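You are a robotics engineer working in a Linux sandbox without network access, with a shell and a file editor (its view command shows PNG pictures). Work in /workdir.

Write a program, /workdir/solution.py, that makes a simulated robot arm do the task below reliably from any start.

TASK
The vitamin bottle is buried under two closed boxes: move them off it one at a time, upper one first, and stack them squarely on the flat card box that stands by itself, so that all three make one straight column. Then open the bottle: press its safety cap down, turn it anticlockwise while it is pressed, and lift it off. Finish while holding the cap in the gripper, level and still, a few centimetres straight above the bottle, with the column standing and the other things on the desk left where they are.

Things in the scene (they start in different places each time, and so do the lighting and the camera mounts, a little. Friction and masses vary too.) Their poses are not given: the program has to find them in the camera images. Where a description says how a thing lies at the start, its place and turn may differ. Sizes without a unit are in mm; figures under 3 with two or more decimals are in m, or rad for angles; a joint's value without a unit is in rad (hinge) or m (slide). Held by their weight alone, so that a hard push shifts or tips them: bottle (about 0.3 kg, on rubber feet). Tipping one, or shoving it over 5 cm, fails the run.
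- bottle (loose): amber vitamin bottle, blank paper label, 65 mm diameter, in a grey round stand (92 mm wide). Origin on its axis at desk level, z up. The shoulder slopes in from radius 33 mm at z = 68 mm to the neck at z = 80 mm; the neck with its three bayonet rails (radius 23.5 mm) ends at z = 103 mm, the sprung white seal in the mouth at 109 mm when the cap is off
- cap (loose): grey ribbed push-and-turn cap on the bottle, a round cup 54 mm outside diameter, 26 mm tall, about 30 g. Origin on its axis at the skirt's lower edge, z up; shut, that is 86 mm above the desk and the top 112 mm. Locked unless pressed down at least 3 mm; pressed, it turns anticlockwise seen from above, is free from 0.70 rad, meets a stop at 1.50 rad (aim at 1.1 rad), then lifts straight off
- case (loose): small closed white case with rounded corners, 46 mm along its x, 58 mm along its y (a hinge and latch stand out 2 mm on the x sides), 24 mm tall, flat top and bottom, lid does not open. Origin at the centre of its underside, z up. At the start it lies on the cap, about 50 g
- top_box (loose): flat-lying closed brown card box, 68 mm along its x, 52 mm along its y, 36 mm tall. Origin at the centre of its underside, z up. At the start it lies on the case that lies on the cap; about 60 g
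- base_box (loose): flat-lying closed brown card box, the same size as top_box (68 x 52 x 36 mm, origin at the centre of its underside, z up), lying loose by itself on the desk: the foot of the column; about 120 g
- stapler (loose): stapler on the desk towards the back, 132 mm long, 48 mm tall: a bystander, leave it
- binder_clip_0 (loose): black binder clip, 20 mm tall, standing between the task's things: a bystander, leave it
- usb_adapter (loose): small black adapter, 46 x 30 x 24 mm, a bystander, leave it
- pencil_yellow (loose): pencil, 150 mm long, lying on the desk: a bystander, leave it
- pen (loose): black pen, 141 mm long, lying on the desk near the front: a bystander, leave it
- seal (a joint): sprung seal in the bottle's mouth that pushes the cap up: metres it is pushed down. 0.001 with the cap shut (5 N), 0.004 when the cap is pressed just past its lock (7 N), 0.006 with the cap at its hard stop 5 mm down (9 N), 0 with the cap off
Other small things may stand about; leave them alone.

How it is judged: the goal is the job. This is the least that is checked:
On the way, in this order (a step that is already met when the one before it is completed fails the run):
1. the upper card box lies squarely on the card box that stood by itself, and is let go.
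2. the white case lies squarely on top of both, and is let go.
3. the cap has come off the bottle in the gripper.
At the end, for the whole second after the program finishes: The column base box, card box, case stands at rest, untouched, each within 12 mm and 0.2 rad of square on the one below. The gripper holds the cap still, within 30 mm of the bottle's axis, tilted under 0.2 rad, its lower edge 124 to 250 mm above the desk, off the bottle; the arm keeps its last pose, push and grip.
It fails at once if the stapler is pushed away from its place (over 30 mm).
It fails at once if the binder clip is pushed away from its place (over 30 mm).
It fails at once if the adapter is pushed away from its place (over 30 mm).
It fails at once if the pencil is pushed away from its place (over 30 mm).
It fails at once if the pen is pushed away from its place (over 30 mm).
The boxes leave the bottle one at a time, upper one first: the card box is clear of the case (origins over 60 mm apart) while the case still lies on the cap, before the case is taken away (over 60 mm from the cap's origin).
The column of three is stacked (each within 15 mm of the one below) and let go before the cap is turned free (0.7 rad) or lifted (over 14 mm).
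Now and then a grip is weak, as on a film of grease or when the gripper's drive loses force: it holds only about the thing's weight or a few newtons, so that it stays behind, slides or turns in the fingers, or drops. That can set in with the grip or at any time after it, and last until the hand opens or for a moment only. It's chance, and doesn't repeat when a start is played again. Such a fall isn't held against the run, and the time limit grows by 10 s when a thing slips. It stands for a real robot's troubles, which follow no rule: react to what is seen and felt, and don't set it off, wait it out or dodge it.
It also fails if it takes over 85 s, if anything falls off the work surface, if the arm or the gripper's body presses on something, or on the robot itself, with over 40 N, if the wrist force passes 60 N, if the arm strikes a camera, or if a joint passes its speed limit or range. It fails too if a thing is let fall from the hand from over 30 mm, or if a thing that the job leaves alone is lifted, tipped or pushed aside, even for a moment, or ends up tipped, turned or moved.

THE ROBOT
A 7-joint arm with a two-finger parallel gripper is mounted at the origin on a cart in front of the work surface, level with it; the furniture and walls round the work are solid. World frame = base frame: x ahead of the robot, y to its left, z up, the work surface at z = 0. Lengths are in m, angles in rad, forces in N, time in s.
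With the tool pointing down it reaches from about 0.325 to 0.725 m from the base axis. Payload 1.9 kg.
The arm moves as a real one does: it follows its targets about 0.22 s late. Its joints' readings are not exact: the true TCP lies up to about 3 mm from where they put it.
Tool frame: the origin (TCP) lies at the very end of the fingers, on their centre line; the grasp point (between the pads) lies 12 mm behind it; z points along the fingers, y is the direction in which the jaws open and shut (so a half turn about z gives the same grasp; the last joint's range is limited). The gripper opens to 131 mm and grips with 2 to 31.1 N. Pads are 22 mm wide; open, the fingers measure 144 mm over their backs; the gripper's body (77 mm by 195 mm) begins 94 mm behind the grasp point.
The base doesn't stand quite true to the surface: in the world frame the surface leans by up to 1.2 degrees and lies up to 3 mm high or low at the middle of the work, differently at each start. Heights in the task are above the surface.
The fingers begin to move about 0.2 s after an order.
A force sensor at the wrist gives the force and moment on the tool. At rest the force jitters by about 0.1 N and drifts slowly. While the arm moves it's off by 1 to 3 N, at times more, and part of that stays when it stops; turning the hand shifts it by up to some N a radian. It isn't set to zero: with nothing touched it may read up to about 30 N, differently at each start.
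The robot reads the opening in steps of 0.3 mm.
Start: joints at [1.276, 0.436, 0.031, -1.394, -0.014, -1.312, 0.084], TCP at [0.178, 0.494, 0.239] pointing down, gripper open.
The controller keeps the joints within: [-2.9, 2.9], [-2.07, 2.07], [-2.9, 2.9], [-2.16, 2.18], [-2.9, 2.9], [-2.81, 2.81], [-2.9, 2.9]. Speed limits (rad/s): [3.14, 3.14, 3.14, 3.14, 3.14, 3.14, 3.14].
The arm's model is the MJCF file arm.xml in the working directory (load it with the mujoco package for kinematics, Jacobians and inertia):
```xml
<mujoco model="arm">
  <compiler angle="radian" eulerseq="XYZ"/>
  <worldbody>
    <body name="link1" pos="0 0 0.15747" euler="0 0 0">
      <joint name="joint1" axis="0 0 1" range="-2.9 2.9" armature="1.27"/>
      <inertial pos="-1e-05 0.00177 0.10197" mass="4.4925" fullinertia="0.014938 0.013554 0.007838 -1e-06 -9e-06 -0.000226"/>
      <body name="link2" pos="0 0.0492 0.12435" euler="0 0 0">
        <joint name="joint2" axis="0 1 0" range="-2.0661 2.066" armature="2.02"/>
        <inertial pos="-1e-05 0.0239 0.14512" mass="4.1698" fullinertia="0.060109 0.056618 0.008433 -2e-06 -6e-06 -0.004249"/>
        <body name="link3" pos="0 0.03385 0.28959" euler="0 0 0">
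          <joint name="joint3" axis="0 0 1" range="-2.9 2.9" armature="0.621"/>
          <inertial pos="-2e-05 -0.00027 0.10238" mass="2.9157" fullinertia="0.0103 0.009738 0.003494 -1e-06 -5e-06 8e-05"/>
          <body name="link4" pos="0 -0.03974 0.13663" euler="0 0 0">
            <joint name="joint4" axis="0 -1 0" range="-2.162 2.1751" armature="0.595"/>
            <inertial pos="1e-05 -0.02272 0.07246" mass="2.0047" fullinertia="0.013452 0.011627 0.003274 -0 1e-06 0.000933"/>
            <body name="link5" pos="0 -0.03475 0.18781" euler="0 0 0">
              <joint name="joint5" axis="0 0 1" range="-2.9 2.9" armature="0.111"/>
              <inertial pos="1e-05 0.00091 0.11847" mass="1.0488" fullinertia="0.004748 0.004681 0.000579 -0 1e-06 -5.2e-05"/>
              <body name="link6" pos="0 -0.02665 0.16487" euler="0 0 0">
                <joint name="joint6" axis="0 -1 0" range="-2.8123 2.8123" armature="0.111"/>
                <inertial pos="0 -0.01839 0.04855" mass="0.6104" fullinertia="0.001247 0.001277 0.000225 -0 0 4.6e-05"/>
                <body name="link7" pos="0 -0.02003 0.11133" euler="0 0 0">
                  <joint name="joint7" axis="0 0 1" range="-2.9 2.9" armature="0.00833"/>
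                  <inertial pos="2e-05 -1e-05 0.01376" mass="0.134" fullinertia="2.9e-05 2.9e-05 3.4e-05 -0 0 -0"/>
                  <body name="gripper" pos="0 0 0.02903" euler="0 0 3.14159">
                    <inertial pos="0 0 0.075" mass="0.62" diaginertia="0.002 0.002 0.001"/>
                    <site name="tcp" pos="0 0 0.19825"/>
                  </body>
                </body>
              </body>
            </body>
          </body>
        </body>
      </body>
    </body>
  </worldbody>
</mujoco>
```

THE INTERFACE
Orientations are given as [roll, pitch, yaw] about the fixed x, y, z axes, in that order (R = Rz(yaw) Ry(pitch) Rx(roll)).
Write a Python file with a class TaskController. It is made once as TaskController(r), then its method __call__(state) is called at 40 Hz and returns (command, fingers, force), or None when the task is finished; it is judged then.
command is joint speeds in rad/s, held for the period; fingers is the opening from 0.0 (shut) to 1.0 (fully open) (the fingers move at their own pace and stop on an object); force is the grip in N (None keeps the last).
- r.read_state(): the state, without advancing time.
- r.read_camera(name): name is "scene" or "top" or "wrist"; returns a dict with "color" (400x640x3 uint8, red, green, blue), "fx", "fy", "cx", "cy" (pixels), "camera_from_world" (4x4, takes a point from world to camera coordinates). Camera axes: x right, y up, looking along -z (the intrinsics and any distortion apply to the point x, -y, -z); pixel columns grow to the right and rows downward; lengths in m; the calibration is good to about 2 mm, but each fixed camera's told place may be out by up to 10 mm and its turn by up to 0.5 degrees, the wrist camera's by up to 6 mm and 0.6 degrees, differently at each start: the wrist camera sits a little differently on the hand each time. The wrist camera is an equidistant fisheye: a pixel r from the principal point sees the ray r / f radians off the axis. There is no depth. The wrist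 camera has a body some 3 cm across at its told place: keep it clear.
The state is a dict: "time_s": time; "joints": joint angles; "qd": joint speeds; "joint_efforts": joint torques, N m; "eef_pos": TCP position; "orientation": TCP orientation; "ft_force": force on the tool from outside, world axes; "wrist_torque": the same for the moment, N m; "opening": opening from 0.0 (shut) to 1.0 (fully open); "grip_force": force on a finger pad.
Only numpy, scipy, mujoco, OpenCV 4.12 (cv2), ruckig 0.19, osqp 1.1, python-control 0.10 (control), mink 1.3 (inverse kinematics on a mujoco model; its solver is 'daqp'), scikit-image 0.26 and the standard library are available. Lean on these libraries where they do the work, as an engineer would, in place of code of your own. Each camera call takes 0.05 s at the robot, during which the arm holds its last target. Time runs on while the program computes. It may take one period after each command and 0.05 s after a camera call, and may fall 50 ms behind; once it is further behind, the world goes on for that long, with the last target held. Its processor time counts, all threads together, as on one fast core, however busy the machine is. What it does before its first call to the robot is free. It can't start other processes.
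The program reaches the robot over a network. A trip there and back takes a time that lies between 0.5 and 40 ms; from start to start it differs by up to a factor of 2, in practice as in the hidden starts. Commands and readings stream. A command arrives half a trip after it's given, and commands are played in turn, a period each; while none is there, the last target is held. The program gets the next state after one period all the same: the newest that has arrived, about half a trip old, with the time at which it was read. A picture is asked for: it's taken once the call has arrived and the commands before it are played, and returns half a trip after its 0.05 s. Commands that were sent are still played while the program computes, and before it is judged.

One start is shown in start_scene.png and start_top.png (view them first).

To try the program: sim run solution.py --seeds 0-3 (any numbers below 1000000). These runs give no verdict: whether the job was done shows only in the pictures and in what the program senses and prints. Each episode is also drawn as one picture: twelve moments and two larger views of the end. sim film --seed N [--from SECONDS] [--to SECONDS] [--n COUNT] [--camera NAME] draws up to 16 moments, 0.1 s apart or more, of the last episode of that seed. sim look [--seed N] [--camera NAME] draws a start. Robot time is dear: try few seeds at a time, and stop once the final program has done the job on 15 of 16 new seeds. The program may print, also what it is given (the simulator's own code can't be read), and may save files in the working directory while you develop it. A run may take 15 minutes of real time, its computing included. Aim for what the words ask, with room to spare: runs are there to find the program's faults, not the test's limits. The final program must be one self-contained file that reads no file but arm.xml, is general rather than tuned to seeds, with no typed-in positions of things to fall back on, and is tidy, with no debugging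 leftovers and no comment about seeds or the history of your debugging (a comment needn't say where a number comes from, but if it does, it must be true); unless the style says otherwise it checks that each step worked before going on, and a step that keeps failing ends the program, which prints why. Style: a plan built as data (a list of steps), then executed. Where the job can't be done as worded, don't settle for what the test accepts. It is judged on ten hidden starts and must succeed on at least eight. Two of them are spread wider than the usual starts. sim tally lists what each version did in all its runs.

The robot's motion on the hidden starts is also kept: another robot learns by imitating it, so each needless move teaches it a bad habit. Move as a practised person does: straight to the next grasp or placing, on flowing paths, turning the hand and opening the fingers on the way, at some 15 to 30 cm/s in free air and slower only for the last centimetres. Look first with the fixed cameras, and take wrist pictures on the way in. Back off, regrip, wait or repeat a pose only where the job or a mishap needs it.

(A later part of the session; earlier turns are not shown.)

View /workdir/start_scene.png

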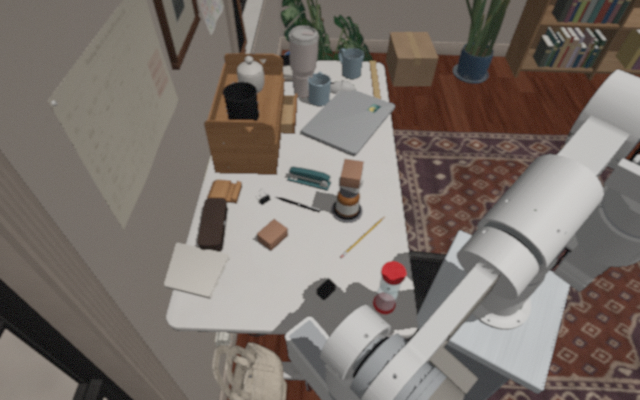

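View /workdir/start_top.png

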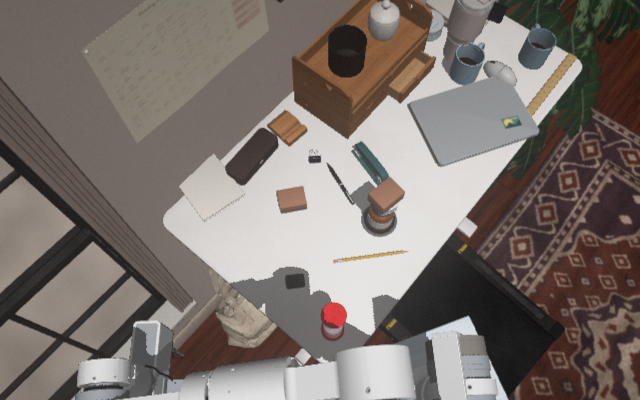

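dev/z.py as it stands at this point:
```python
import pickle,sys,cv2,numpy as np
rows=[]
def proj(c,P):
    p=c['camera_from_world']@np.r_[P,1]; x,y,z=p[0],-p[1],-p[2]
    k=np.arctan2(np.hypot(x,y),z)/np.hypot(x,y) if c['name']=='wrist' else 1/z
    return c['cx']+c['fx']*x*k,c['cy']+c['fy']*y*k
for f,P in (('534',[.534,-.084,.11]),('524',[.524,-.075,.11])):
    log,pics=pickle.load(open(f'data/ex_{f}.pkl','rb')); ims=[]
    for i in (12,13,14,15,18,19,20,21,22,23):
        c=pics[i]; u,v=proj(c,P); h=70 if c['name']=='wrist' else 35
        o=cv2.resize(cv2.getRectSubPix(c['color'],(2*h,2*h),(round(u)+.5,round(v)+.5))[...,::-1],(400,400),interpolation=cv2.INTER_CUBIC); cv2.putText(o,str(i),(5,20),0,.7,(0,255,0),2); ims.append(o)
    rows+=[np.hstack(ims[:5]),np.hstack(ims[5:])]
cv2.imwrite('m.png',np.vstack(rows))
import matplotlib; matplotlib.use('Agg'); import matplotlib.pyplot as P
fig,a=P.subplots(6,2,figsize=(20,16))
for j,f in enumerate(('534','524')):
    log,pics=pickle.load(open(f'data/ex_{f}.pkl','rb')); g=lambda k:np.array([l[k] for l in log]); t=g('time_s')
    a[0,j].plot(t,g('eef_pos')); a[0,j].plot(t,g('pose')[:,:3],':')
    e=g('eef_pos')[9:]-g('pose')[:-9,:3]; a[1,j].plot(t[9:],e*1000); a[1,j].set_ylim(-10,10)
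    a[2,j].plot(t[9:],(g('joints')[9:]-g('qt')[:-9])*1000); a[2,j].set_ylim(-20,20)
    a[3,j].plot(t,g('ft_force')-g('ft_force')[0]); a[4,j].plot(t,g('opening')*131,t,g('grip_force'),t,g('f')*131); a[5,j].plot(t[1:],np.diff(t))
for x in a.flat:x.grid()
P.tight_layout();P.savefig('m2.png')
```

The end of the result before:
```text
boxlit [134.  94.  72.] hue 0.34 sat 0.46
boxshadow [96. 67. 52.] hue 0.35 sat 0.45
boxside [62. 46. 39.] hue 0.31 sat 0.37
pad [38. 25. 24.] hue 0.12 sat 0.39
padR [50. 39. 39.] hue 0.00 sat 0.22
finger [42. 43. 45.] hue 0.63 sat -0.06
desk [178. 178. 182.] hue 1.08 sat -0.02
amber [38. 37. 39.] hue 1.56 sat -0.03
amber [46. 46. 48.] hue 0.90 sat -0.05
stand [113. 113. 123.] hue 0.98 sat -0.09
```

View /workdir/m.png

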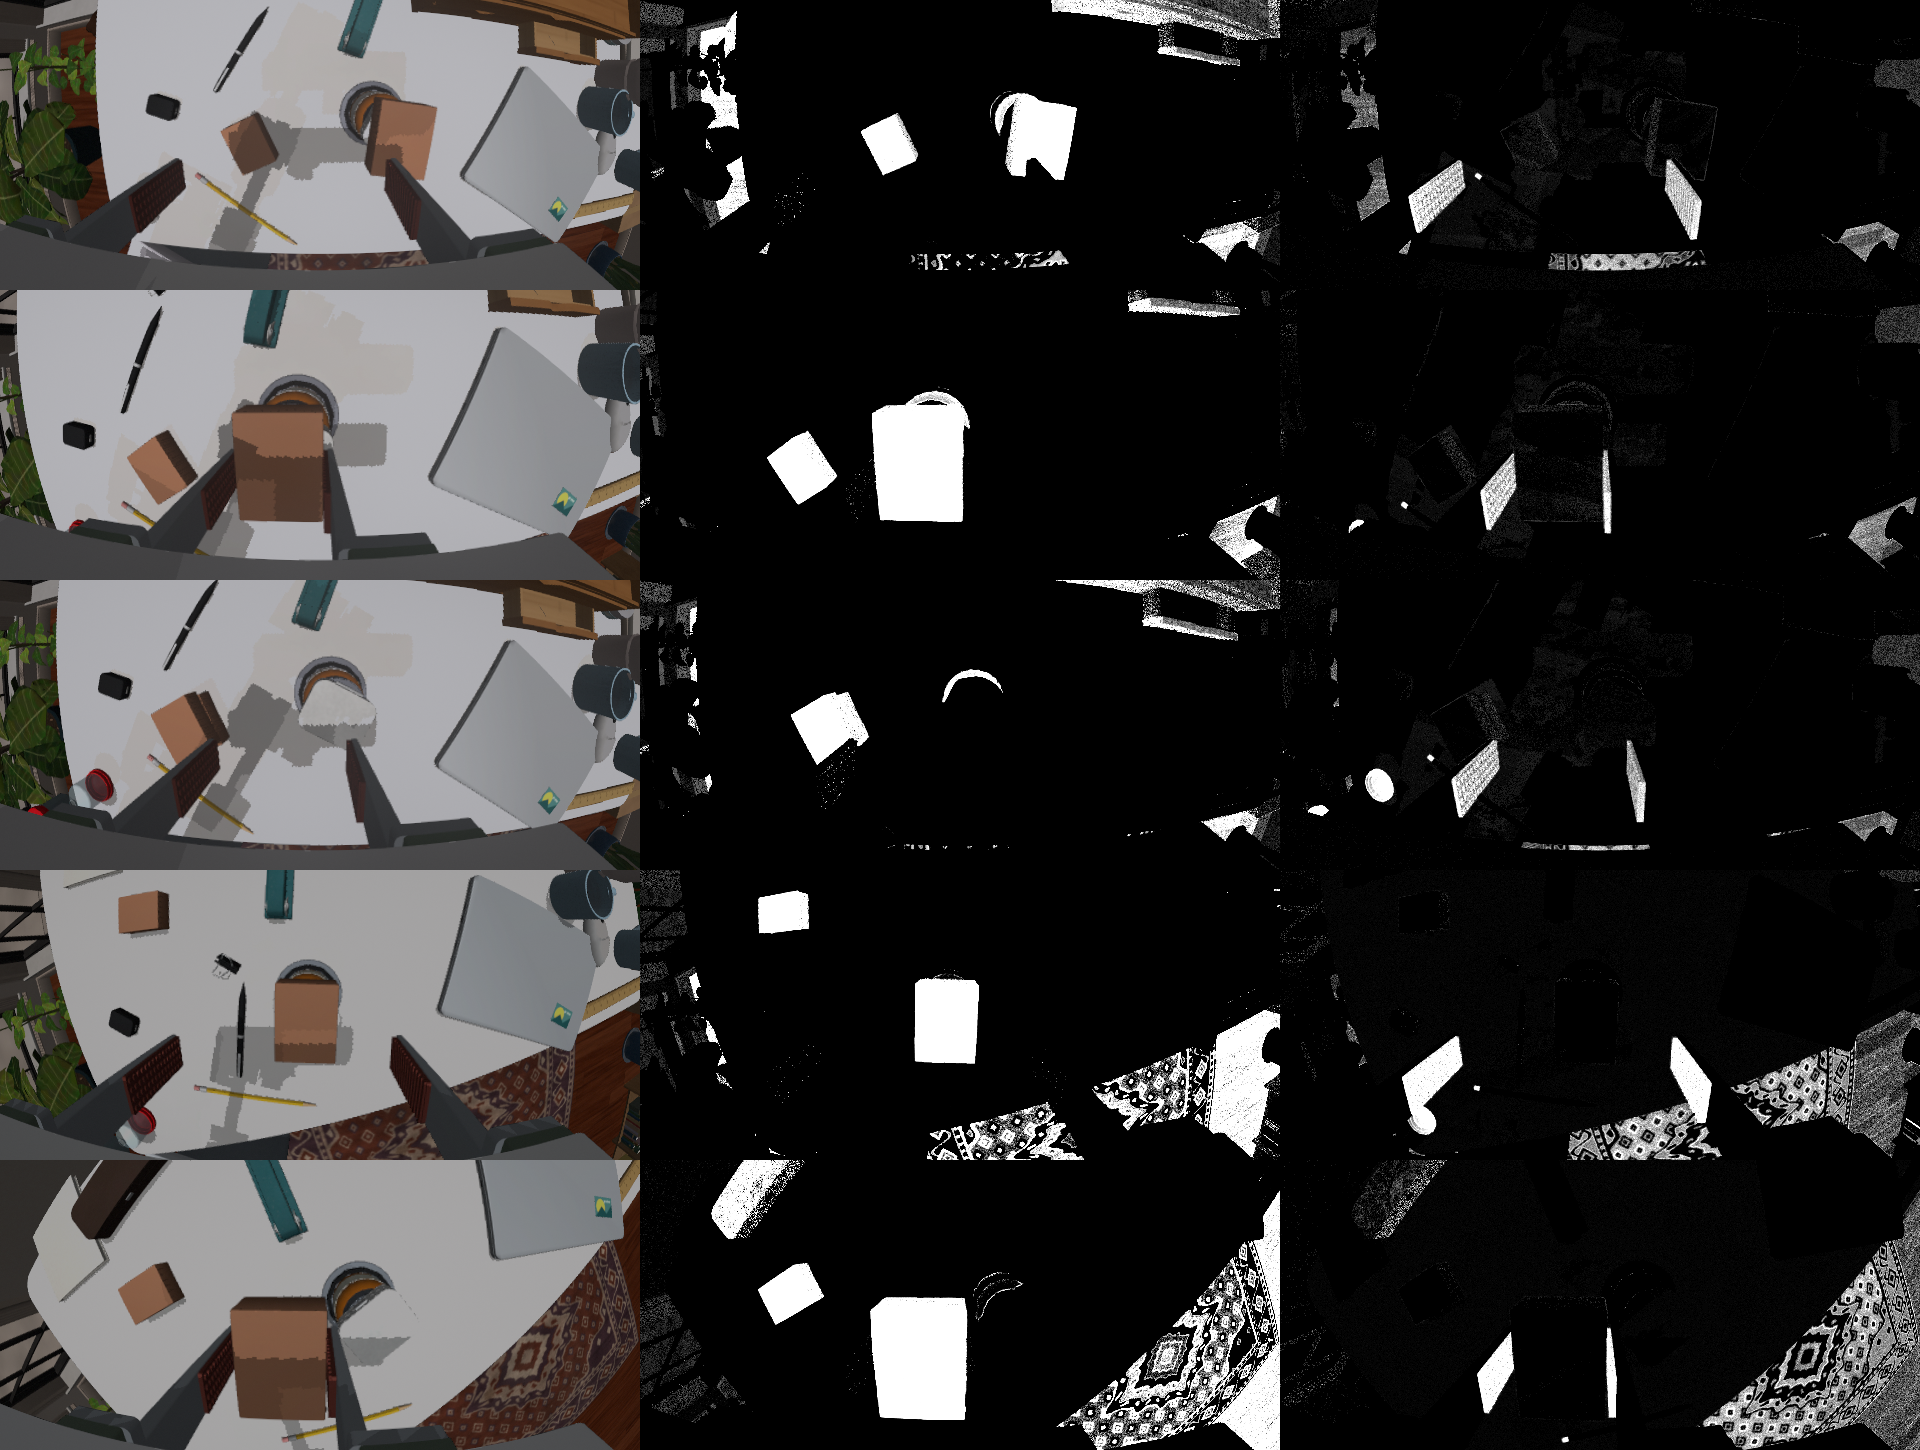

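```bash
cd /workdir; cat > dev/p_head.py <<'E'
"""Unstack two boxes from a vitamin bottle into a column, then take off its push-and-turn cap.

The job is the list PLAN at the end of the file.  Each step is a generator that is advanced once
per control period, so the arm keeps moving while pictures are worked on.  Things are found
roughly with the fixed cameras and exactly with the wrist camera, whose mount is first calibrated
on the finger pads.
"""
from collections import deque
from dataclasses import dataclass, field
from functools import cached_property

import cv2
import mink
import mujoco
import numpy as np
import ruckig
from scipy.optimize import least_squares
from scipy.spatial.transform import Rotation

cv2.setNumThreads(1)

DT = 0.025
STROKE = 0.131
PI = np.pi
E
cat > dev/p_vision.py <<'E'


# ---------------------------------------------------------------------------------- geometry

def frame(position, rotvec):
    T = np.eye(4)
    T[:3, :3] = cv2.Rodrigues(np.asarray(rotvec, float))[0]
    T[:3, 3] = position
    return T


def upright(pose):
    """Frame of a thing that lies flat at pose (x, y, z, yaw)."""
    return frame(pose[:3], [0, 0, pose[3]])


def hand_frame(pose):
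    """Tool frame for (x, y, z, yaw, lean): pointing down, leant about the jaws' axis."""
    return upright(pose) @ frame(0, [0, pose[4], 0]) @ np.diag([1.0, -1.0, -1.0, 1.0])


def apply(T, points):
    return points @ T[:3, :3].T + T[:3, 3]


def nearest(angle, reference, period=PI):
    """The angle, shifted by whole periods to lie closest to the reference."""
    return reference + (angle - reference + period / 2) % period - period / 2


# ---------------------------------------------------------------------------------- colour cues

def card_colour(rgb):
    r, g, b = np.moveaxis(rgb, -1, 0)
    hue = (g - b) / np.maximum(r - b, 1)
    saturation = (r - b) / (r + 10)
    return (np.clip((saturation - 0.08) / 0.1, 0, 1) * np.clip((0.66 - saturation) / 0.1, 0, 1)
            * np.clip(2 - np.abs(hue - 0.33) / 0.07, 0, 1))


def pad_colour(rgb):
    r, g, b = np.moveaxis(rgb, -1, 0)
    return np.clip((r - g - 2 * np.abs(g - b)) / (r + 10) / 0.2, 0, 1)


def brightness(rgb):
    return np.log(rgb.mean(-1) + 10)


def darkness(rgb):
    return -brightness(rgb)


# ---------------------------------------------------------------------------------- shapes

@dataclass(frozen=True)
class Shape:
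    """A prism over a rounded rectangle; origin at the centre of its underside."""
    length: float
    width: float
    height: float
    corner: float
    cue: object

    @cached_property
    def outline(self):
        """Points round the footprint, about 3 mm apart, and their outward normals."""
        points, normals = [], []
        half = np.array([self.length, self.width]) / 2 - self.corner
        for k, signs in enumerate([(1, 1), (-1, 1), (-1, -1), (1, -1)]):
            centre = half * signs
            normal = np.array([np.cos(k * PI / 2), np.sin(k * PI / 2)])
            side = 2 * half[(k + 1) % 2]
            count = round(side / 0.003)
            for s in (np.arange(count) + 0.5) / max(count, 1):
                points.append(centre + self.corner * normal + s * side * normal[::-1] * (1, -1))
                normals.append(normal)
            count = round(self.corner * PI / 2 / 0.003)
            for a in (k + (np.arange(count) + 0.5) / max(count, 1)) * PI / 2:
                normals.append(np.array([np.cos(a), np.sin(a)]))
                points.append(centre + self.corner * normals[-1])
        return np.pad(points, ((0, 0), (0, 1))), np.pad(normals, ((0, 0), (0, 1)))

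    def edges(self, eye, stacked=False):
        """Edges seen from `eye` (in the shape's frame): (points, normals, cue) for each kind.

        The cue is a function of colour that is higher inside the edge than outside."""
        foot, normals = self.outline
        rim = foot + (0, 0, self.height)
        facing = np.einsum("ij,ij->i", eye - rim, normals)
        near = facing > 0.015
        found = [(rim[near], normals[near], brightness), (rim[~near], normals[~near], self.cue)]
        if self.cue is card_colour and not stacked:
            found.append((foot[near], normals[near], self.cue))
        return found


BOX = Shape(0.068, 0.052, 0.036, 0.0, card_colour)
CASE = Shape(0.058, 0.046, 0.024, 0.009, brightness)   # its long side taken as x, like the boxes'
CAP = Shape(0.054, 0.054, 0.026, 0.027, darkness)
CAP_SEAT = 0.086                                       # lower edge of the shut cap above the desk

PAD = [0.0098, 0.0035, 0.060, 0.0]


def pad_edges(opening):
    """Outline of both finger pads as the wrist camera sees it, in the tool frame."""
    half, thick, length, inset = PAD
    s = np.linspace(0.1, 0.9, 10)[:, None]
    found = []
    for side in (-1, 1):
        inner, outer = side * opening / 2, side * (opening / 2 + thick)
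        for a, b, normal in [((-half, inner, -inset), (half, inner, -inset), (0, -side, 0)),
                             ((-half, inner, -inset), (-half, inner, -length), (-1, 0, 0)),
                             ((half, outer, -inset), (half, outer, -length), (1, 0, 0)),
                             ((-half, outer, -length), (half, outer, -length), (0, side, 0))]:
            along = np.subtract(b, a)
            found.append((a + s * along, np.tile(normal, (len(s), 1)), np.tile(along, (len(s), 1))))
    return [np.vstack(part) for part in zip(*found)]


# ---------------------------------------------------------------------------------- pictures

class View:
    """One picture with its camera model.  Wrist pictures also know where the hand was."""

    def __init__(self, shot, wrist=None, opening=0.0, load=None):
        self.image = shot["color"]
        self.focal = np.array([shot["fx"], shot["fy"]])
        self.centre = np.array([shot["cx"], shot["cy"]])
        self.told = np.linalg.inv(shot["camera_from_world"])
        self.wrist, self.opening = wrist, opening
        sparse = self.image[::8, ::8].reshape(-1, 3).astype(np.float32)
        grey = sparse[np.ptp(sparse, axis=1) < 0.15 * sparse.max(1)]
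        self.white = np.median(grey[grey.sum(1) >= np.percentile(grey.sum(1), 70)], axis=0)
        self.blockers = []
        if wrist:
            self.hand = self.told @ np.linalg.inv(wrist.told)
            gap = opening / 2
            self.blockers = [((-0.044, -0.103, -0.175), (0.044, 0.103, -0.101)),
                             ((-0.013, gap - 0.001, -0.11), (0.013, gap + 0.012, 0.001)),
                             ((-0.013, -gap - 0.012, -0.11), (0.013, -gap + 0.001, 0.001))]
            if load is not None:
                self.blockers.append(load)

    @property
    def pose(self):
        return self.hand @ self.wrist.mount if self.wrist else self.told

    def pixels(self, points):
        """Project points that are given in camera coordinates."""
        xy, depth = points[:, :2] * (1, -1), -points[:, 2]
        if self.wrist:
            radius = np.hypot(xy[:, 0], xy[:, 1]) + 1e-12
            depth = radius / np.arctan2(radius, depth)
        return self.centre + self.focal * xy / depth[:, None]

    def project(self, points):
        return self.pixels(apply(np.linalg.inv(self.pose), points))

    def colours(self, uv):
        """White-balanced colours at a 2-D array of pixel positions."""
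        rgb = cv2.remap(self.image, uv.astype(np.float32), None, cv2.INTER_LINEAR,
                        borderMode=cv2.BORDER_REPLICATE)
        return rgb * (200 / self.white)

    def sees(self, points, with_load=True):
        """Which world points are in the picture and not behind the hand or what it holds."""
        uv = self.project(points)
        seen = ((uv > 4) & (uv < np.array(self.image.shape[1::-1]) - 5)).all(1)
        if self.wrist:
            eye = self.wrist.mount[:3, 3]
            rays = (apply(np.linalg.inv(self.hand), points) - eye).T + 1e-9
            for low, high in self.blockers[:None if with_load else 3]:
                a, b = (low - eye)[:, None] / rays, (high - eye)[:, None] / rays
                enter, leave = np.minimum(a, b).max(0), np.maximum(a, b).min(0)
                seen &= (enter > leave) | (enter > 1) | (leave < 0)
        return seen

    def match(self, T, points, normals, tangents, cue, reach):
        """Look across model edges for picture edges; T takes the points to the camera.

        Returns which points found one, where, and the edges' normals in the picture."""
        uv, out, along = (self.pixels(apply(T, points + 1e-4 * d)) for d in (0, normals, tangents))
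        across = (along - uv)[:, ::-1] * (1, -1)
        across *= (np.sign(np.einsum("ij,ij->i", across, out - uv))
                   / (np.linalg.norm(across, axis=1) + 1e-12))[:, None]
        steps = np.arange(-reach - 2, reach + 2.1, 0.5)
        rgb = self.colours(uv[:, None] + steps[:, None] * across[:, None])
        level = cue(rgb)
        drop = np.clip(level[:, :-6] - level[:, 6:], 0, 0.6)
        score = drop * np.linalg.norm(rgb[:, 2:-4] - rgb[:, 4:-2], axis=-1)
        steps = steps[3:-3]
        best = np.argmax((score ** 0.5 * np.exp(-0.5 * (steps / reach) ** 2))[:, 1:-1], 1) + 1
        rows = np.arange(len(uv))
        before, peak, after = (score[rows, best + k] for k in (-1, 0, 1))
        shift = np.clip(0.5 * (after - before) / np.maximum(2 * peak - before - after, 1e-6), -1, 1)
        found = (drop[rows, best] > 0.12) & (peak > 1.5)
        return found, uv + (steps[best] + 0.5 * shift)[:, None] * across, across


def fit_edges(sightings, prior, sigma, reaches, start=None):
    """Adjust parameters until model edges lie on picture edges (a generator: yields between rounds).

    `sightings(p)` lists (view, to_camera, points, normals, tangents, cue), where to_camera(p) is
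    the frame of the points as the camera sees it.  Returns the parameters and the share of edge
    points that agree with them."""
    p = np.array(prior if start is None else start, float)
    sigma, agree = np.asarray(sigma), 0.0
    for reach in reaches:
        groups, total = {}, 0
        for view, to_camera, points, normals, tangents, cue in sightings(p):
            if len(points):
                found, uv, across = view.match(to_camera(p), points, normals, tangents, cue, reach)
                groups.setdefault((view, to_camera), []).append((points[found], uv[found], across[found]))
                total += len(points)
        matches = [(*key, *map(np.vstack, zip(*parts))) for key, parts in groups.items()]
        if sum(len(m[2]) for m in matches) < 12:
            return p, 0.0

        def misses(u):
            return np.concatenate([
                np.einsum("ij,ij->i", view.pixels(apply(to_camera(p + u * sigma), points)) - uv, across)
                for view, to_camera, points, uv, across in matches])

        miss = misses(0 * p)
        slope = np.column_stack([(misses(1e-3 * e) - miss) / 1e-3 for e in np.eye(len(p))])
        u = np.zeros(len(p))
        for scale in np.geomspace(reach, max(0.5, reach / 6), 6):
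            weight = 0.3 / (1 + ((miss + slope @ u) / scale) ** 2) ** 2
            u = np.linalg.solve(slope.T * weight @ slope + np.eye(len(p)),
                                (prior - p) / sigma - slope.T @ (weight * miss))
        agree = np.sum(np.abs(miss + slope @ u) < 1.2) / total
        p = p + u * sigma
        yield
    return p, agree


class WristCamera:
    """Where the wrist camera sits on the hand: as told, and as measured on the finger pads."""

    def __init__(self, told):
        self.told, self.error = told, np.zeros(6)
        self.mount = told

    def calibrate(self, views):
        def to_camera(p):
            return np.linalg.inv(self.told @ frame(p[:3], p[3:]))

        sightings = [(view, to_camera, *pad_edges(view.opening), pad_colour) for view in views]
        error, agree = yield from fit_edges(lambda p: sightings, np.zeros(6), [0.003] * 3 + [0.005] * 3,
                                            (14, 7, 3, 2), self.error)
        if agree > 0.4:
            self.error, self.mount = error, self.told @ frame(error[:3], error[3:])
        return agree


def fit_pose(shape, views, prior, sigma, reaches=(6, 3, 2), stacked=False):
    """Pose (x, y, z, yaw) of a flat-lying thing that best explains its edges in the views."""
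    def seen_from(view):
        camera_from_world = np.linalg.inv(view.pose)
        return lambda p: camera_from_world @ upright(p)

    cameras = [(view, seen_from(view)) for view in views]

    def sightings(p):
        T = upright(p)
        for view, to_camera in cameras:
            for points, normals, cue in shape.edges(apply(np.linalg.inv(T), view.pose[:3, 3]), stacked):
                seen = view.sees(apply(T, points))
                yield (view, to_camera, points[seen], normals[seen],
                       normals[seen][:, [1, 0, 2]] * (-1, 1, 0), cue)

    return (yield from fit_edges(sightings, prior, sigma, reaches))


def plane_grid(centre, z, radius, cell):
    axis = np.arange(-round(radius / cell), round(radius / cell) + 1) * cell
    x, y = np.meshgrid(centre[0] + axis, centre[1] + axis, indexing="ij")
    return np.stack([x, y, np.full_like(x, z)], -1)


def search_rim(shape, views, centre, radius, cell=0.001):
    """Best pose within `radius` of centre (x, y, z), by where the views agree on the upper rim."""
    margin = np.hypot(shape.length, shape.width) / 2 + 2 * cell
    grid = plane_grid(centre, centre[2] + shape.height, radius + margin, cell)
    size = len(grid)
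    slopes = np.zeros((2, size, size), np.float32)
    for view in views:
        points = grid.reshape(-1, 3)
        rgb = view.colours(view.project(points).reshape(size, size, 2))
        level = brightness(rgb) + (card_colour(rgb) * 2 if shape.cue is card_colour else 0)
        level = cv2.GaussianBlur(level.astype(np.float32), (0, 0), 0.8)
        slope = np.array(np.gradient(level))
        seen = view.sees(grid[::2, ::2].reshape(-1, 3)).reshape(grid[::2, ::2].shape[:2])
        seen = cv2.resize(seen.astype(np.float32), (size, size)) > 0.99
        slopes += seen * slope / (np.hypot(*slope) + 0.08)
        yield
    slopes = np.array([cv2.GaussianBlur(s, (0, 0), 1.0) for s in slopes])
    span = 2 * round(radius / cell) + 1
    windows = np.lib.stride_tricks.sliding_window_view(slopes, (span, span), axis=(1, 2))
    best = (-np.inf, None)
    for k, yaw in enumerate([0.0] if shape is CAP else np.arange(0, PI, PI / 48)):
        points, normals = (apply(upright([0, 0, 0, yaw]), part)[:, :2] for part in shape.outline)
        i, j = np.rint(points.T / cell).astype(int) + (size - span) // 2
        score = -np.einsum("anij,na->ij", windows[:, i, j], normals.astype(np.float32)) / len(points)
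        at = np.unravel_index(np.argmax(score), score.shape)
        if score[at] > best[0]:
            best = (score[at], np.r_[centre[:2] + (np.array(at) - span // 2) * cell, centre[2], yaw])
        if k % 16 == 15:
            yield
    return best[1], best[0]
E
cat > dev/t1.py <<'E'
exec(open('dev/p_head.py').read()+open('dev/p_vision.py').read())
import pickle,time,sys
np.set_printoptions(precision=4,suppress=True,linewidth=150)
def run(g):
    t0=time.process_time(); mx=0
    try:
        while 1: t=time.process_time(); next(g); mx=max(mx,time.process_time()-t)
    except StopIteration as e: run.t=(round((time.process_time()-t0)*1e3),round(mx*1e3)); return e.value
def load(f):
    log,pics=pickle.load(open(f,'rb')); c=pics[6]; st=c['state']
    H=frame(st['eef_pos'],Rotation.from_euler('xyz',st['orientation']).as_rotvec())
    w=WristCamera(np.linalg.inv(H)@np.linalg.inv(c['camera_from_world']))
    return w,[View(p,w if p['name']=='wrist' else None,p['state']['opening']*STROKE, ((-.038,-.028,-.025),(.038,.028,.02)) if 9<=i<=15 else None) for i,p in enumerate(pics)]
if __name__=='__main__':
  D=[load(f'data/ex_{f}.pkl') for f in (534,524)]
  # pad dimensions jointly with both mounts
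  idx=(4,5,6,8,17,20,21,23,24)
  for it in range(4):
    M=[]
    for k,(w,V) in enumerate(D):
        a=run(w.calibrate([V[i] for i in idx])); print(a,w.error,run.t)
        for i in idx:
            f,uv,ac=V[i].match(np.linalg.inv(w.mount),*pad_edges(V[i].opening),pad_colour,5 if it<2 else 2); M.append((k,V[i],f,uv,ac))
    def res(x):
        PAD[:3]=x[12:]
        return np.concatenate([np.einsum('ij,ij->i',v.pixels(apply(np.linalg.inv(D[k][0].told@frame(x[6*k:6*k+3],x[6*k+3:6*k+6])),pad_edges(v.opening)[0]))-uv,ac)[f] for k,v,f,uv,ac in M]+[x[:12]/np.tile([.003]*3+[.005]*3,2)])
    r=least_squares(res,np.r_[D[0][0].error,D[1][0].error,PAD[:3]],loss='soft_l1',f_scale=.4,x_scale=.001); res(r.x); print(r.x,np.median(abs(r.fun)))
  for (w,V),tb,bb in zip(D,([.534,-.084,.136,.41],[.524,-.075,.136,.21]),([.417,.042,0,.97],[.58,.185,0,1.85])):
    for i in idx: 
        w.error*=0; a=run(w.calibrate([V[i]])); print(i,round(a,2),w.error,run.t)
    run(w.calibrate([V[i] for i in idx]))
    for i in range(3,9): print('top',i,*run(fit_pose(BOX,[V[i]],tb,[.01,.01,.01,.1],(12,6,3,2))),run.t)
    for i in range(3,14): print('base',i,*run(fit_pose(BOX,[V[i]],bb,[.01,.01,.01,.1],(12,6,3,2))),run.t)
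    for I in ([12],[13],[20],[21],[22],[23],[24],[12,13,20],[12,13,20,21,22,23]):
        p,s=run(search_rim(CASE,[V[i] for i in I],np.r_[tb[:2],.112],.02)); t=run.t
        print('case',I,p,round(s,2),t,*run(fit_pose(CASE,[V[i] for i in I],p,[.005,.005,.002,.1],(3,2))),run.t)
E
OMP_NUM_THREADS=1 python dev/t1.py
```

```text
1.0 [ 0.0001 -0.0012  0.0016 -0.0002  0.0016 -0.0032] (138, 42)
0.9902777777777778 [-0.0018  0.0021 -0.0066  0.0016  0.0005 -0.0022] (136, 41)
[-0.0005 -0.0018  0.002   0.0011 -0.0012 -0.004  -0.0026  0.0018 -0.0062  0.002  -0.0034 -0.0012  0.0098  0.0031  0.0615] 0.18668134866820807
1.0 [-0.0006 -0.0015  0.002  -0.0002 -0.0014 -0.0025] (138, 39)
0.9916666666666667 [-0.0025  0.0018 -0.0062  0.0015 -0.0029 -0.0012] (140, 48)
[-0.0005 -0.0018  0.002   0.0009 -0.0013 -0.0041 -0.0026  0.0019 -0.0063  0.0016 -0.0033 -0.001   0.0098  0.0031  0.0614] 0.18554575157987357
0.9986111111111111 [-0.0006 -0.0015  0.002  -0.0001 -0.0013 -0.0025] (125, 37)
0.9930555555555556 [-0.0025  0.0019 -0.0062  0.0016 -0.0027 -0.0012] (120, 35)
[-0.0005 -0.0018  0.002   0.0008 -0.0011 -0.0042 -0.0026  0.0019 -0.0063  0.0016 -0.0033 -0.0009  0.0098  0.0031  0.0614] 0.18765493431312083
1.0 [-0.0005 -0.0015  0.002  -0.0002 -0.0013 -0.0025] (136, 40)
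0.9930555555555556 [-0.0025  0.0019 -0.0062  0.0016 -0.0027 -0.0012] (148, 44)
[-0.0005 -0.0018  0.002   0.001  -0.0013 -0.0041 -0.0026  0.0019 -0.0062  0.0017 -0.0033 -0.0009  0.0098  0.0031  0.0614] 0.1846539351655968
4 1.0 [-0.0005 -0.0013  0.0017 -0.0006 -0.0002 -0.0013] (19, 6)
5 1.0 [-0.0005 -0.0013  0.0017 -0.0007 -0.0004 -0.0012] (19, 5)
6 1.0 [-0.0005 -0.0013  0.0017 -0.0006 -0.0003 -0.0012] (18, 6)
8 1.0 [-0.0005 -0.0013  0.0019 -0.0007 -0.0003 -0.0002] (19, 5)
17 1.0 [-0.0005 -0.0013  0.002  -0.0006 -0.0003 -0.0001] (17, 5)
20 1.0 [-0.0004 -0.0013  0.002  -0.0007 -0.0002 -0.0002] (19, 5)
21 1.0 [-0.0005 -0.0012  0.002  -0.0008 -0.0003 -0.0001] (18, 6)
23 1.0 [-0.0004 -0.0013  0.002  -0.0007  0.      0.0001] (18, 5)
24 1.0 [-0.0004 -0.0013  0.002  -0.0007 -0.0002  0.0001] (20, 6)
top 3 [ 0.534 -0.084  0.136  0.41 ] 0.0 (5, 0)
top 4 [ 0.5389 -0.0873  0.1311  0.3993] 0.9375 (32, 8)
top 5 [ 0.5399 -0.0858  0.1339  0.3997] 0.921875 (28, 8)
top 6 [ 0.54   -0.0857  0.1338  0.4043] 0.967741935483871 (30, 9)
top 7 [ 0.5404 -0.0856  0.1353  0.4024] 0.8793103448275862 (26, 7)
top 8 [ 0.5397 -0.0858  0.133   0.4022] 0.9318181818181818 (26, 7)
base 3 [0.422  0.0407 0.0015 0.9483] 1.0 (26, 7)
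base 4 [ 0.4229  0.0416 -0.0033  0.9388] 0.8313253012048193 (28, 7)
base 5 [ 0.4235  0.0431 -0.0041  0.9401] 1.0 (27, 7)
base 6 [ 0.4236  0.0431 -0.0034  0.9523] 1.0 (26, 7)
base 7 [ 0.4236  0.0431 -0.0032  0.9497] 1.0 (26, 7)
base 8 [0.417 0.042 0.    0.97 ] 0.0 (3, 0)
base 9 [0.417 0.042 0.    0.97 ] 0.0 (3, 0)
base 10 [0.417 0.042 0.    0.97 ] 0.0 (4, 0)
base 11 [ 0.4237  0.0429 -0.0033  0.9523] 1.0 (26, 7)
base 12 [ 0.4237  0.0424 -0.0034  0.9445] 0.9821428571428571 (28, 7)
base 13 [ 0.4233  0.0401 -0.0015  0.94  ] 0.9444444444444444 (29, 8)
case [12] [ 0.535  -0.081   0.112   0.0654] 0.16 (50, 15) [ 0.5342 -0.0809  0.112   0.0522] 0.6923076923076923 (10, 5)
case [13] [ 0.538  -0.086   0.112   1.5708] 0.13 (42, 11) [ 0.539  -0.0867  0.1121  1.5975] 0.8 (10, 5)
case [20] [ 0.543  -0.079   0.112   2.2907] 0.04 (42, 12) [ 0.543  -0.079   0.112   2.2907] 0.0 (2, 0)
case [21] [ 0.539  -0.087   0.112   1.6362] 0.19 (42, 11) [ 0.5397 -0.0869  0.112   1.6353] 0.8076923076923077 (11, 6)
case [22] [ 0.535  -0.081   0.112   0.1309] 0.25 (41, 11) [ 0.5343 -0.0813  0.112   0.0733] 0.6578947368421053 (10, 5)
case [23] [ 0.541  -0.086   0.112   1.5708] 0.25 (41, 11) [ 0.5413 -0.0867  0.1119  1.6094] 0.8611111111111112 (10, 5)
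case [24] [ 0.536  -0.081   0.112   0.1309] 0.19 (41, 11) [ 0.5356 -0.0808  0.112   0.0785] 0.6 (11, 6)
case [12, 13, 20] [ 0.534  -0.082   0.112   0.1309] 0.26 (63, 12) [ 0.5338 -0.0818  0.1118  0.0991] 0.66 (26, 13)
case [12, 13, 20, 21, 22, 23] [ 0.54   -0.087   0.112   1.6362] 0.87 (89, 11) [ 0.5406 -0.0868  0.1119  1.6358] 0.6751592356687898 (52, 26)
4 0.95 [-0.0022  0.0018 -0.0064  0.0014 -0.0007 -0.0013] (19, 5)
5 0.99 [-0.0022  0.0019 -0.0064  0.0014 -0.0006 -0.0013] (19, 5)
6 1.0 [-0.0022  0.0019 -0.0064  0.0014 -0.0006 -0.0011] (19, 5)
8 1.0 [-0.0022  0.0018 -0.0061  0.0013 -0.0009 -0.0007] (19, 5)
17 1.0 [-0.0022  0.0019 -0.0059  0.0014 -0.0006 -0.0005] (19, 5)
20 1.0 [-0.0022  0.0019 -0.0059  0.0013 -0.0006 -0.0005] (19, 5)
21 1.0 [-0.0022  0.0018 -0.0059  0.0013 -0.0006 -0.0006] (23, 6)
23 1.0 [-0.0021  0.0019 -0.0059  0.0013 -0.0004 -0.0007] (21, 6)
24 1.0 [-0.0022  0.0019 -0.0059  0.0013 -0.0006 -0.0006] (20, 6)
top 3 [ 0.5149 -0.0779  0.1324  0.2016] 1.0 (28, 7)
top 4 [ 0.5177 -0.0765  0.1304  0.2018] 0.9746835443037974 (31, 9)
top 5 [ 0.5178 -0.0756  0.134   0.2024] 0.984375 (33, 9)
top 6 [ 0.5178 -0.0754  0.1342  0.1956] 1.0 (31, 9)
top 7 [ 0.5177 -0.0756  0.1333  0.2084] 0.9464285714285714 (32, 10)
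top 8 [ 0.5175 -0.076   0.1329  0.211 ] 0.925 (30, 8)
base 3 [ 0.5753  0.1809 -0.0049  1.8214] 1.0 (31, 8)
base 4 [ 0.577   0.1832 -0.0055  1.8244] 0.975 (38, 10)
base 5 [ 0.5777  0.1839 -0.0045  1.8306] 0.975 (39, 11)
base 6 [ 0.5778  0.1842 -0.0046  1.8323] 0.95 (33, 9)
base 7 [ 0.5778  0.1841 -0.0044  1.8282] 0.9583333333333334 (29, 8)
base 8 [ 0.5778  0.1838 -0.004   1.8265] 0.9666666666666667 (29, 8)
base 9 [ 0.5778  0.1839 -0.0042  1.8249] 0.9666666666666667 (29, 8)
base 10 [ 0.5778  0.1841 -0.0044  1.8272] 0.9666666666666667 (29, 8)
base 11 [ 0.5777  0.1839 -0.0042  1.8263] 0.9583333333333334 (30, 8)
base 12 [ 0.5765  0.182  -0.0015  1.8218] 1.0 (29, 8)
base 13 [0.58  0.185 0.    1.85 ] 0.0 (2, 0)
case [12] [ 0.518  -0.072   0.112   2.0944] 0.16 (44, 13) [ 0.5188 -0.0728  0.112   2.0772] 0.5714285714285714 (10, 5)
case [13] [ 0.518  -0.072   0.112   2.0944] 0.27 (40, 11) [ 0.5179 -0.0723  0.112   2.0879] 0.421875 (10, 5)
case [20] [ 0.52   -0.059   0.112   0.7854] 0.12 (42, 12) [ 0.5197 -0.0588  0.112   0.7738] 0.631578947368421 (12, 6)
case [21] [ 0.518  -0.073   0.112   2.0944] 0.27 (49, 14) [ 0.5181 -0.0726  0.112   2.0768] 0.4375 (12, 6)
case [22] [ 0.519  -0.073   0.112   2.0944] 0.21 (56, 20) [ 0.519  -0.0734  0.112   2.0879] 0.65625 (12, 6)
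case [23] [ 0.52   -0.074   0.112   2.0944] 0.27 (57, 19) [ 0.52   -0.0742  0.112   2.0666] 0.8285714285714286 (11, 6)
case [24] [ 0.513  -0.072   0.112   0.5236] 0.22 (41, 11) [ 0.5123 -0.0723  0.112   0.5098] 0.6875 (11, 5)
case [12, 13, 20] [ 0.518  -0.072   0.112   2.0944] 0.48 (58, 11) [ 0.5182 -0.072   0.1121  2.0823] 0.5242718446601942 (25, 13)
case [12, 13, 20, 21, 22, 23] [ 0.519  -0.073   0.112   2.0944] 1.1 (94, 12) [ 0.5185 -0.0723  0.1125  2.0832] 0.4732142857142857 (48, 24)
```

```bash
cd /workdir; python - <<'E'
s=open('dev/p_vision.py').read()
s=s.replace("PAD = [0.0098, 0.0035, 0.060, 0.0]","PAD = [0.0098, 0.0031, 0.0614, 0.0]")
s=s.replace("""[((-0.044, -0.103, -0.175), (0.044, 0.103, -0.101)),
                             ((-0.013, gap - 0.001, -0.11), (0.013, gap + 0.012, 0.001)),
                             ((-0.013, -gap - 0.012, -0.11), (0.013, -gap + 0.001, 0.001))]""","""[((-0.040, -0.100, -0.175), (0.040, 0.100, -0.139)),
                             ((-0.017, -0.100, -0.140), (0.017, 0.100, -0.105)),
                             ((-0.012, gap - 0.001, -0.11), (0.012, gap + 0.010, 0.001)),
                             ((-0.012, -gap - 0.010, -0.11), (0.012, -gap + 0.001, 0.001))]""").replace("with_load else 3","with_load else 4")
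open('dev/p_vision.py','w').write(s)
E
cat > dev/t2.py <<'E'
exec(open('dev/t1.py').read().split("if __name__")[0])
D=[load(f'data/ex_{f}.pkl') for f in (534,524)]
rows=[];r2=[]
for (w,V),c in zip(D,([.5406,-.0868],[.519,-.073])):
    run(w.calibrate([V[6]])); ims=[]
    for i in (3,12,23):
        v=V[i]; u,vv=np.meshgrid(np.arange(640),np.arange(400)); xy=(np.stack([u,vv],-1).reshape(-1,2)-v.centre)/v.focal; th=np.linalg.norm(xy,axis=1)
        d=np.c_[xy[:,0]/th*np.sin(th),-xy[:,1]/th*np.sin(th),-np.cos(th)]
        s=v.sees(apply(v.pose,d*.4)).reshape(400,640); o=v.image[...,::-1].copy(); o[~s,1]+=40; ims.append(o)
    rows.append(np.hstack(ims)); a=[];b=[]
    for i in (12,13,20,21,22,23,24):
        v=V[i]; g=plane_grid(c,.134,.05,.001); P=g.reshape(-1,3); rgb=v.colours(v.project(P).reshape(101,101,2)); l=cv2.GaussianBlur(brightness(rgb).astype('f'),(0,0),.8); m=np.hypot(*np.gradient(l)); s=v.sees(P).reshape(101,101)
        a.append(rgb[...,::-1].clip(0,255)); b.append(np.repeat((255*s*m/(m+.02))[...,None],3,2))
    r2+=[np.hstack(a),np.hstack(b)]
r2=np.vstack(r2).astype('u1')
cv2.imwrite('m.png',np.vstack(rows+[cv2.resize(r2,(1920,int(1920*r2.shape[0]/r2.shape[1])))]))
E
python dev/t2.py
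```

View /workdir/m.png

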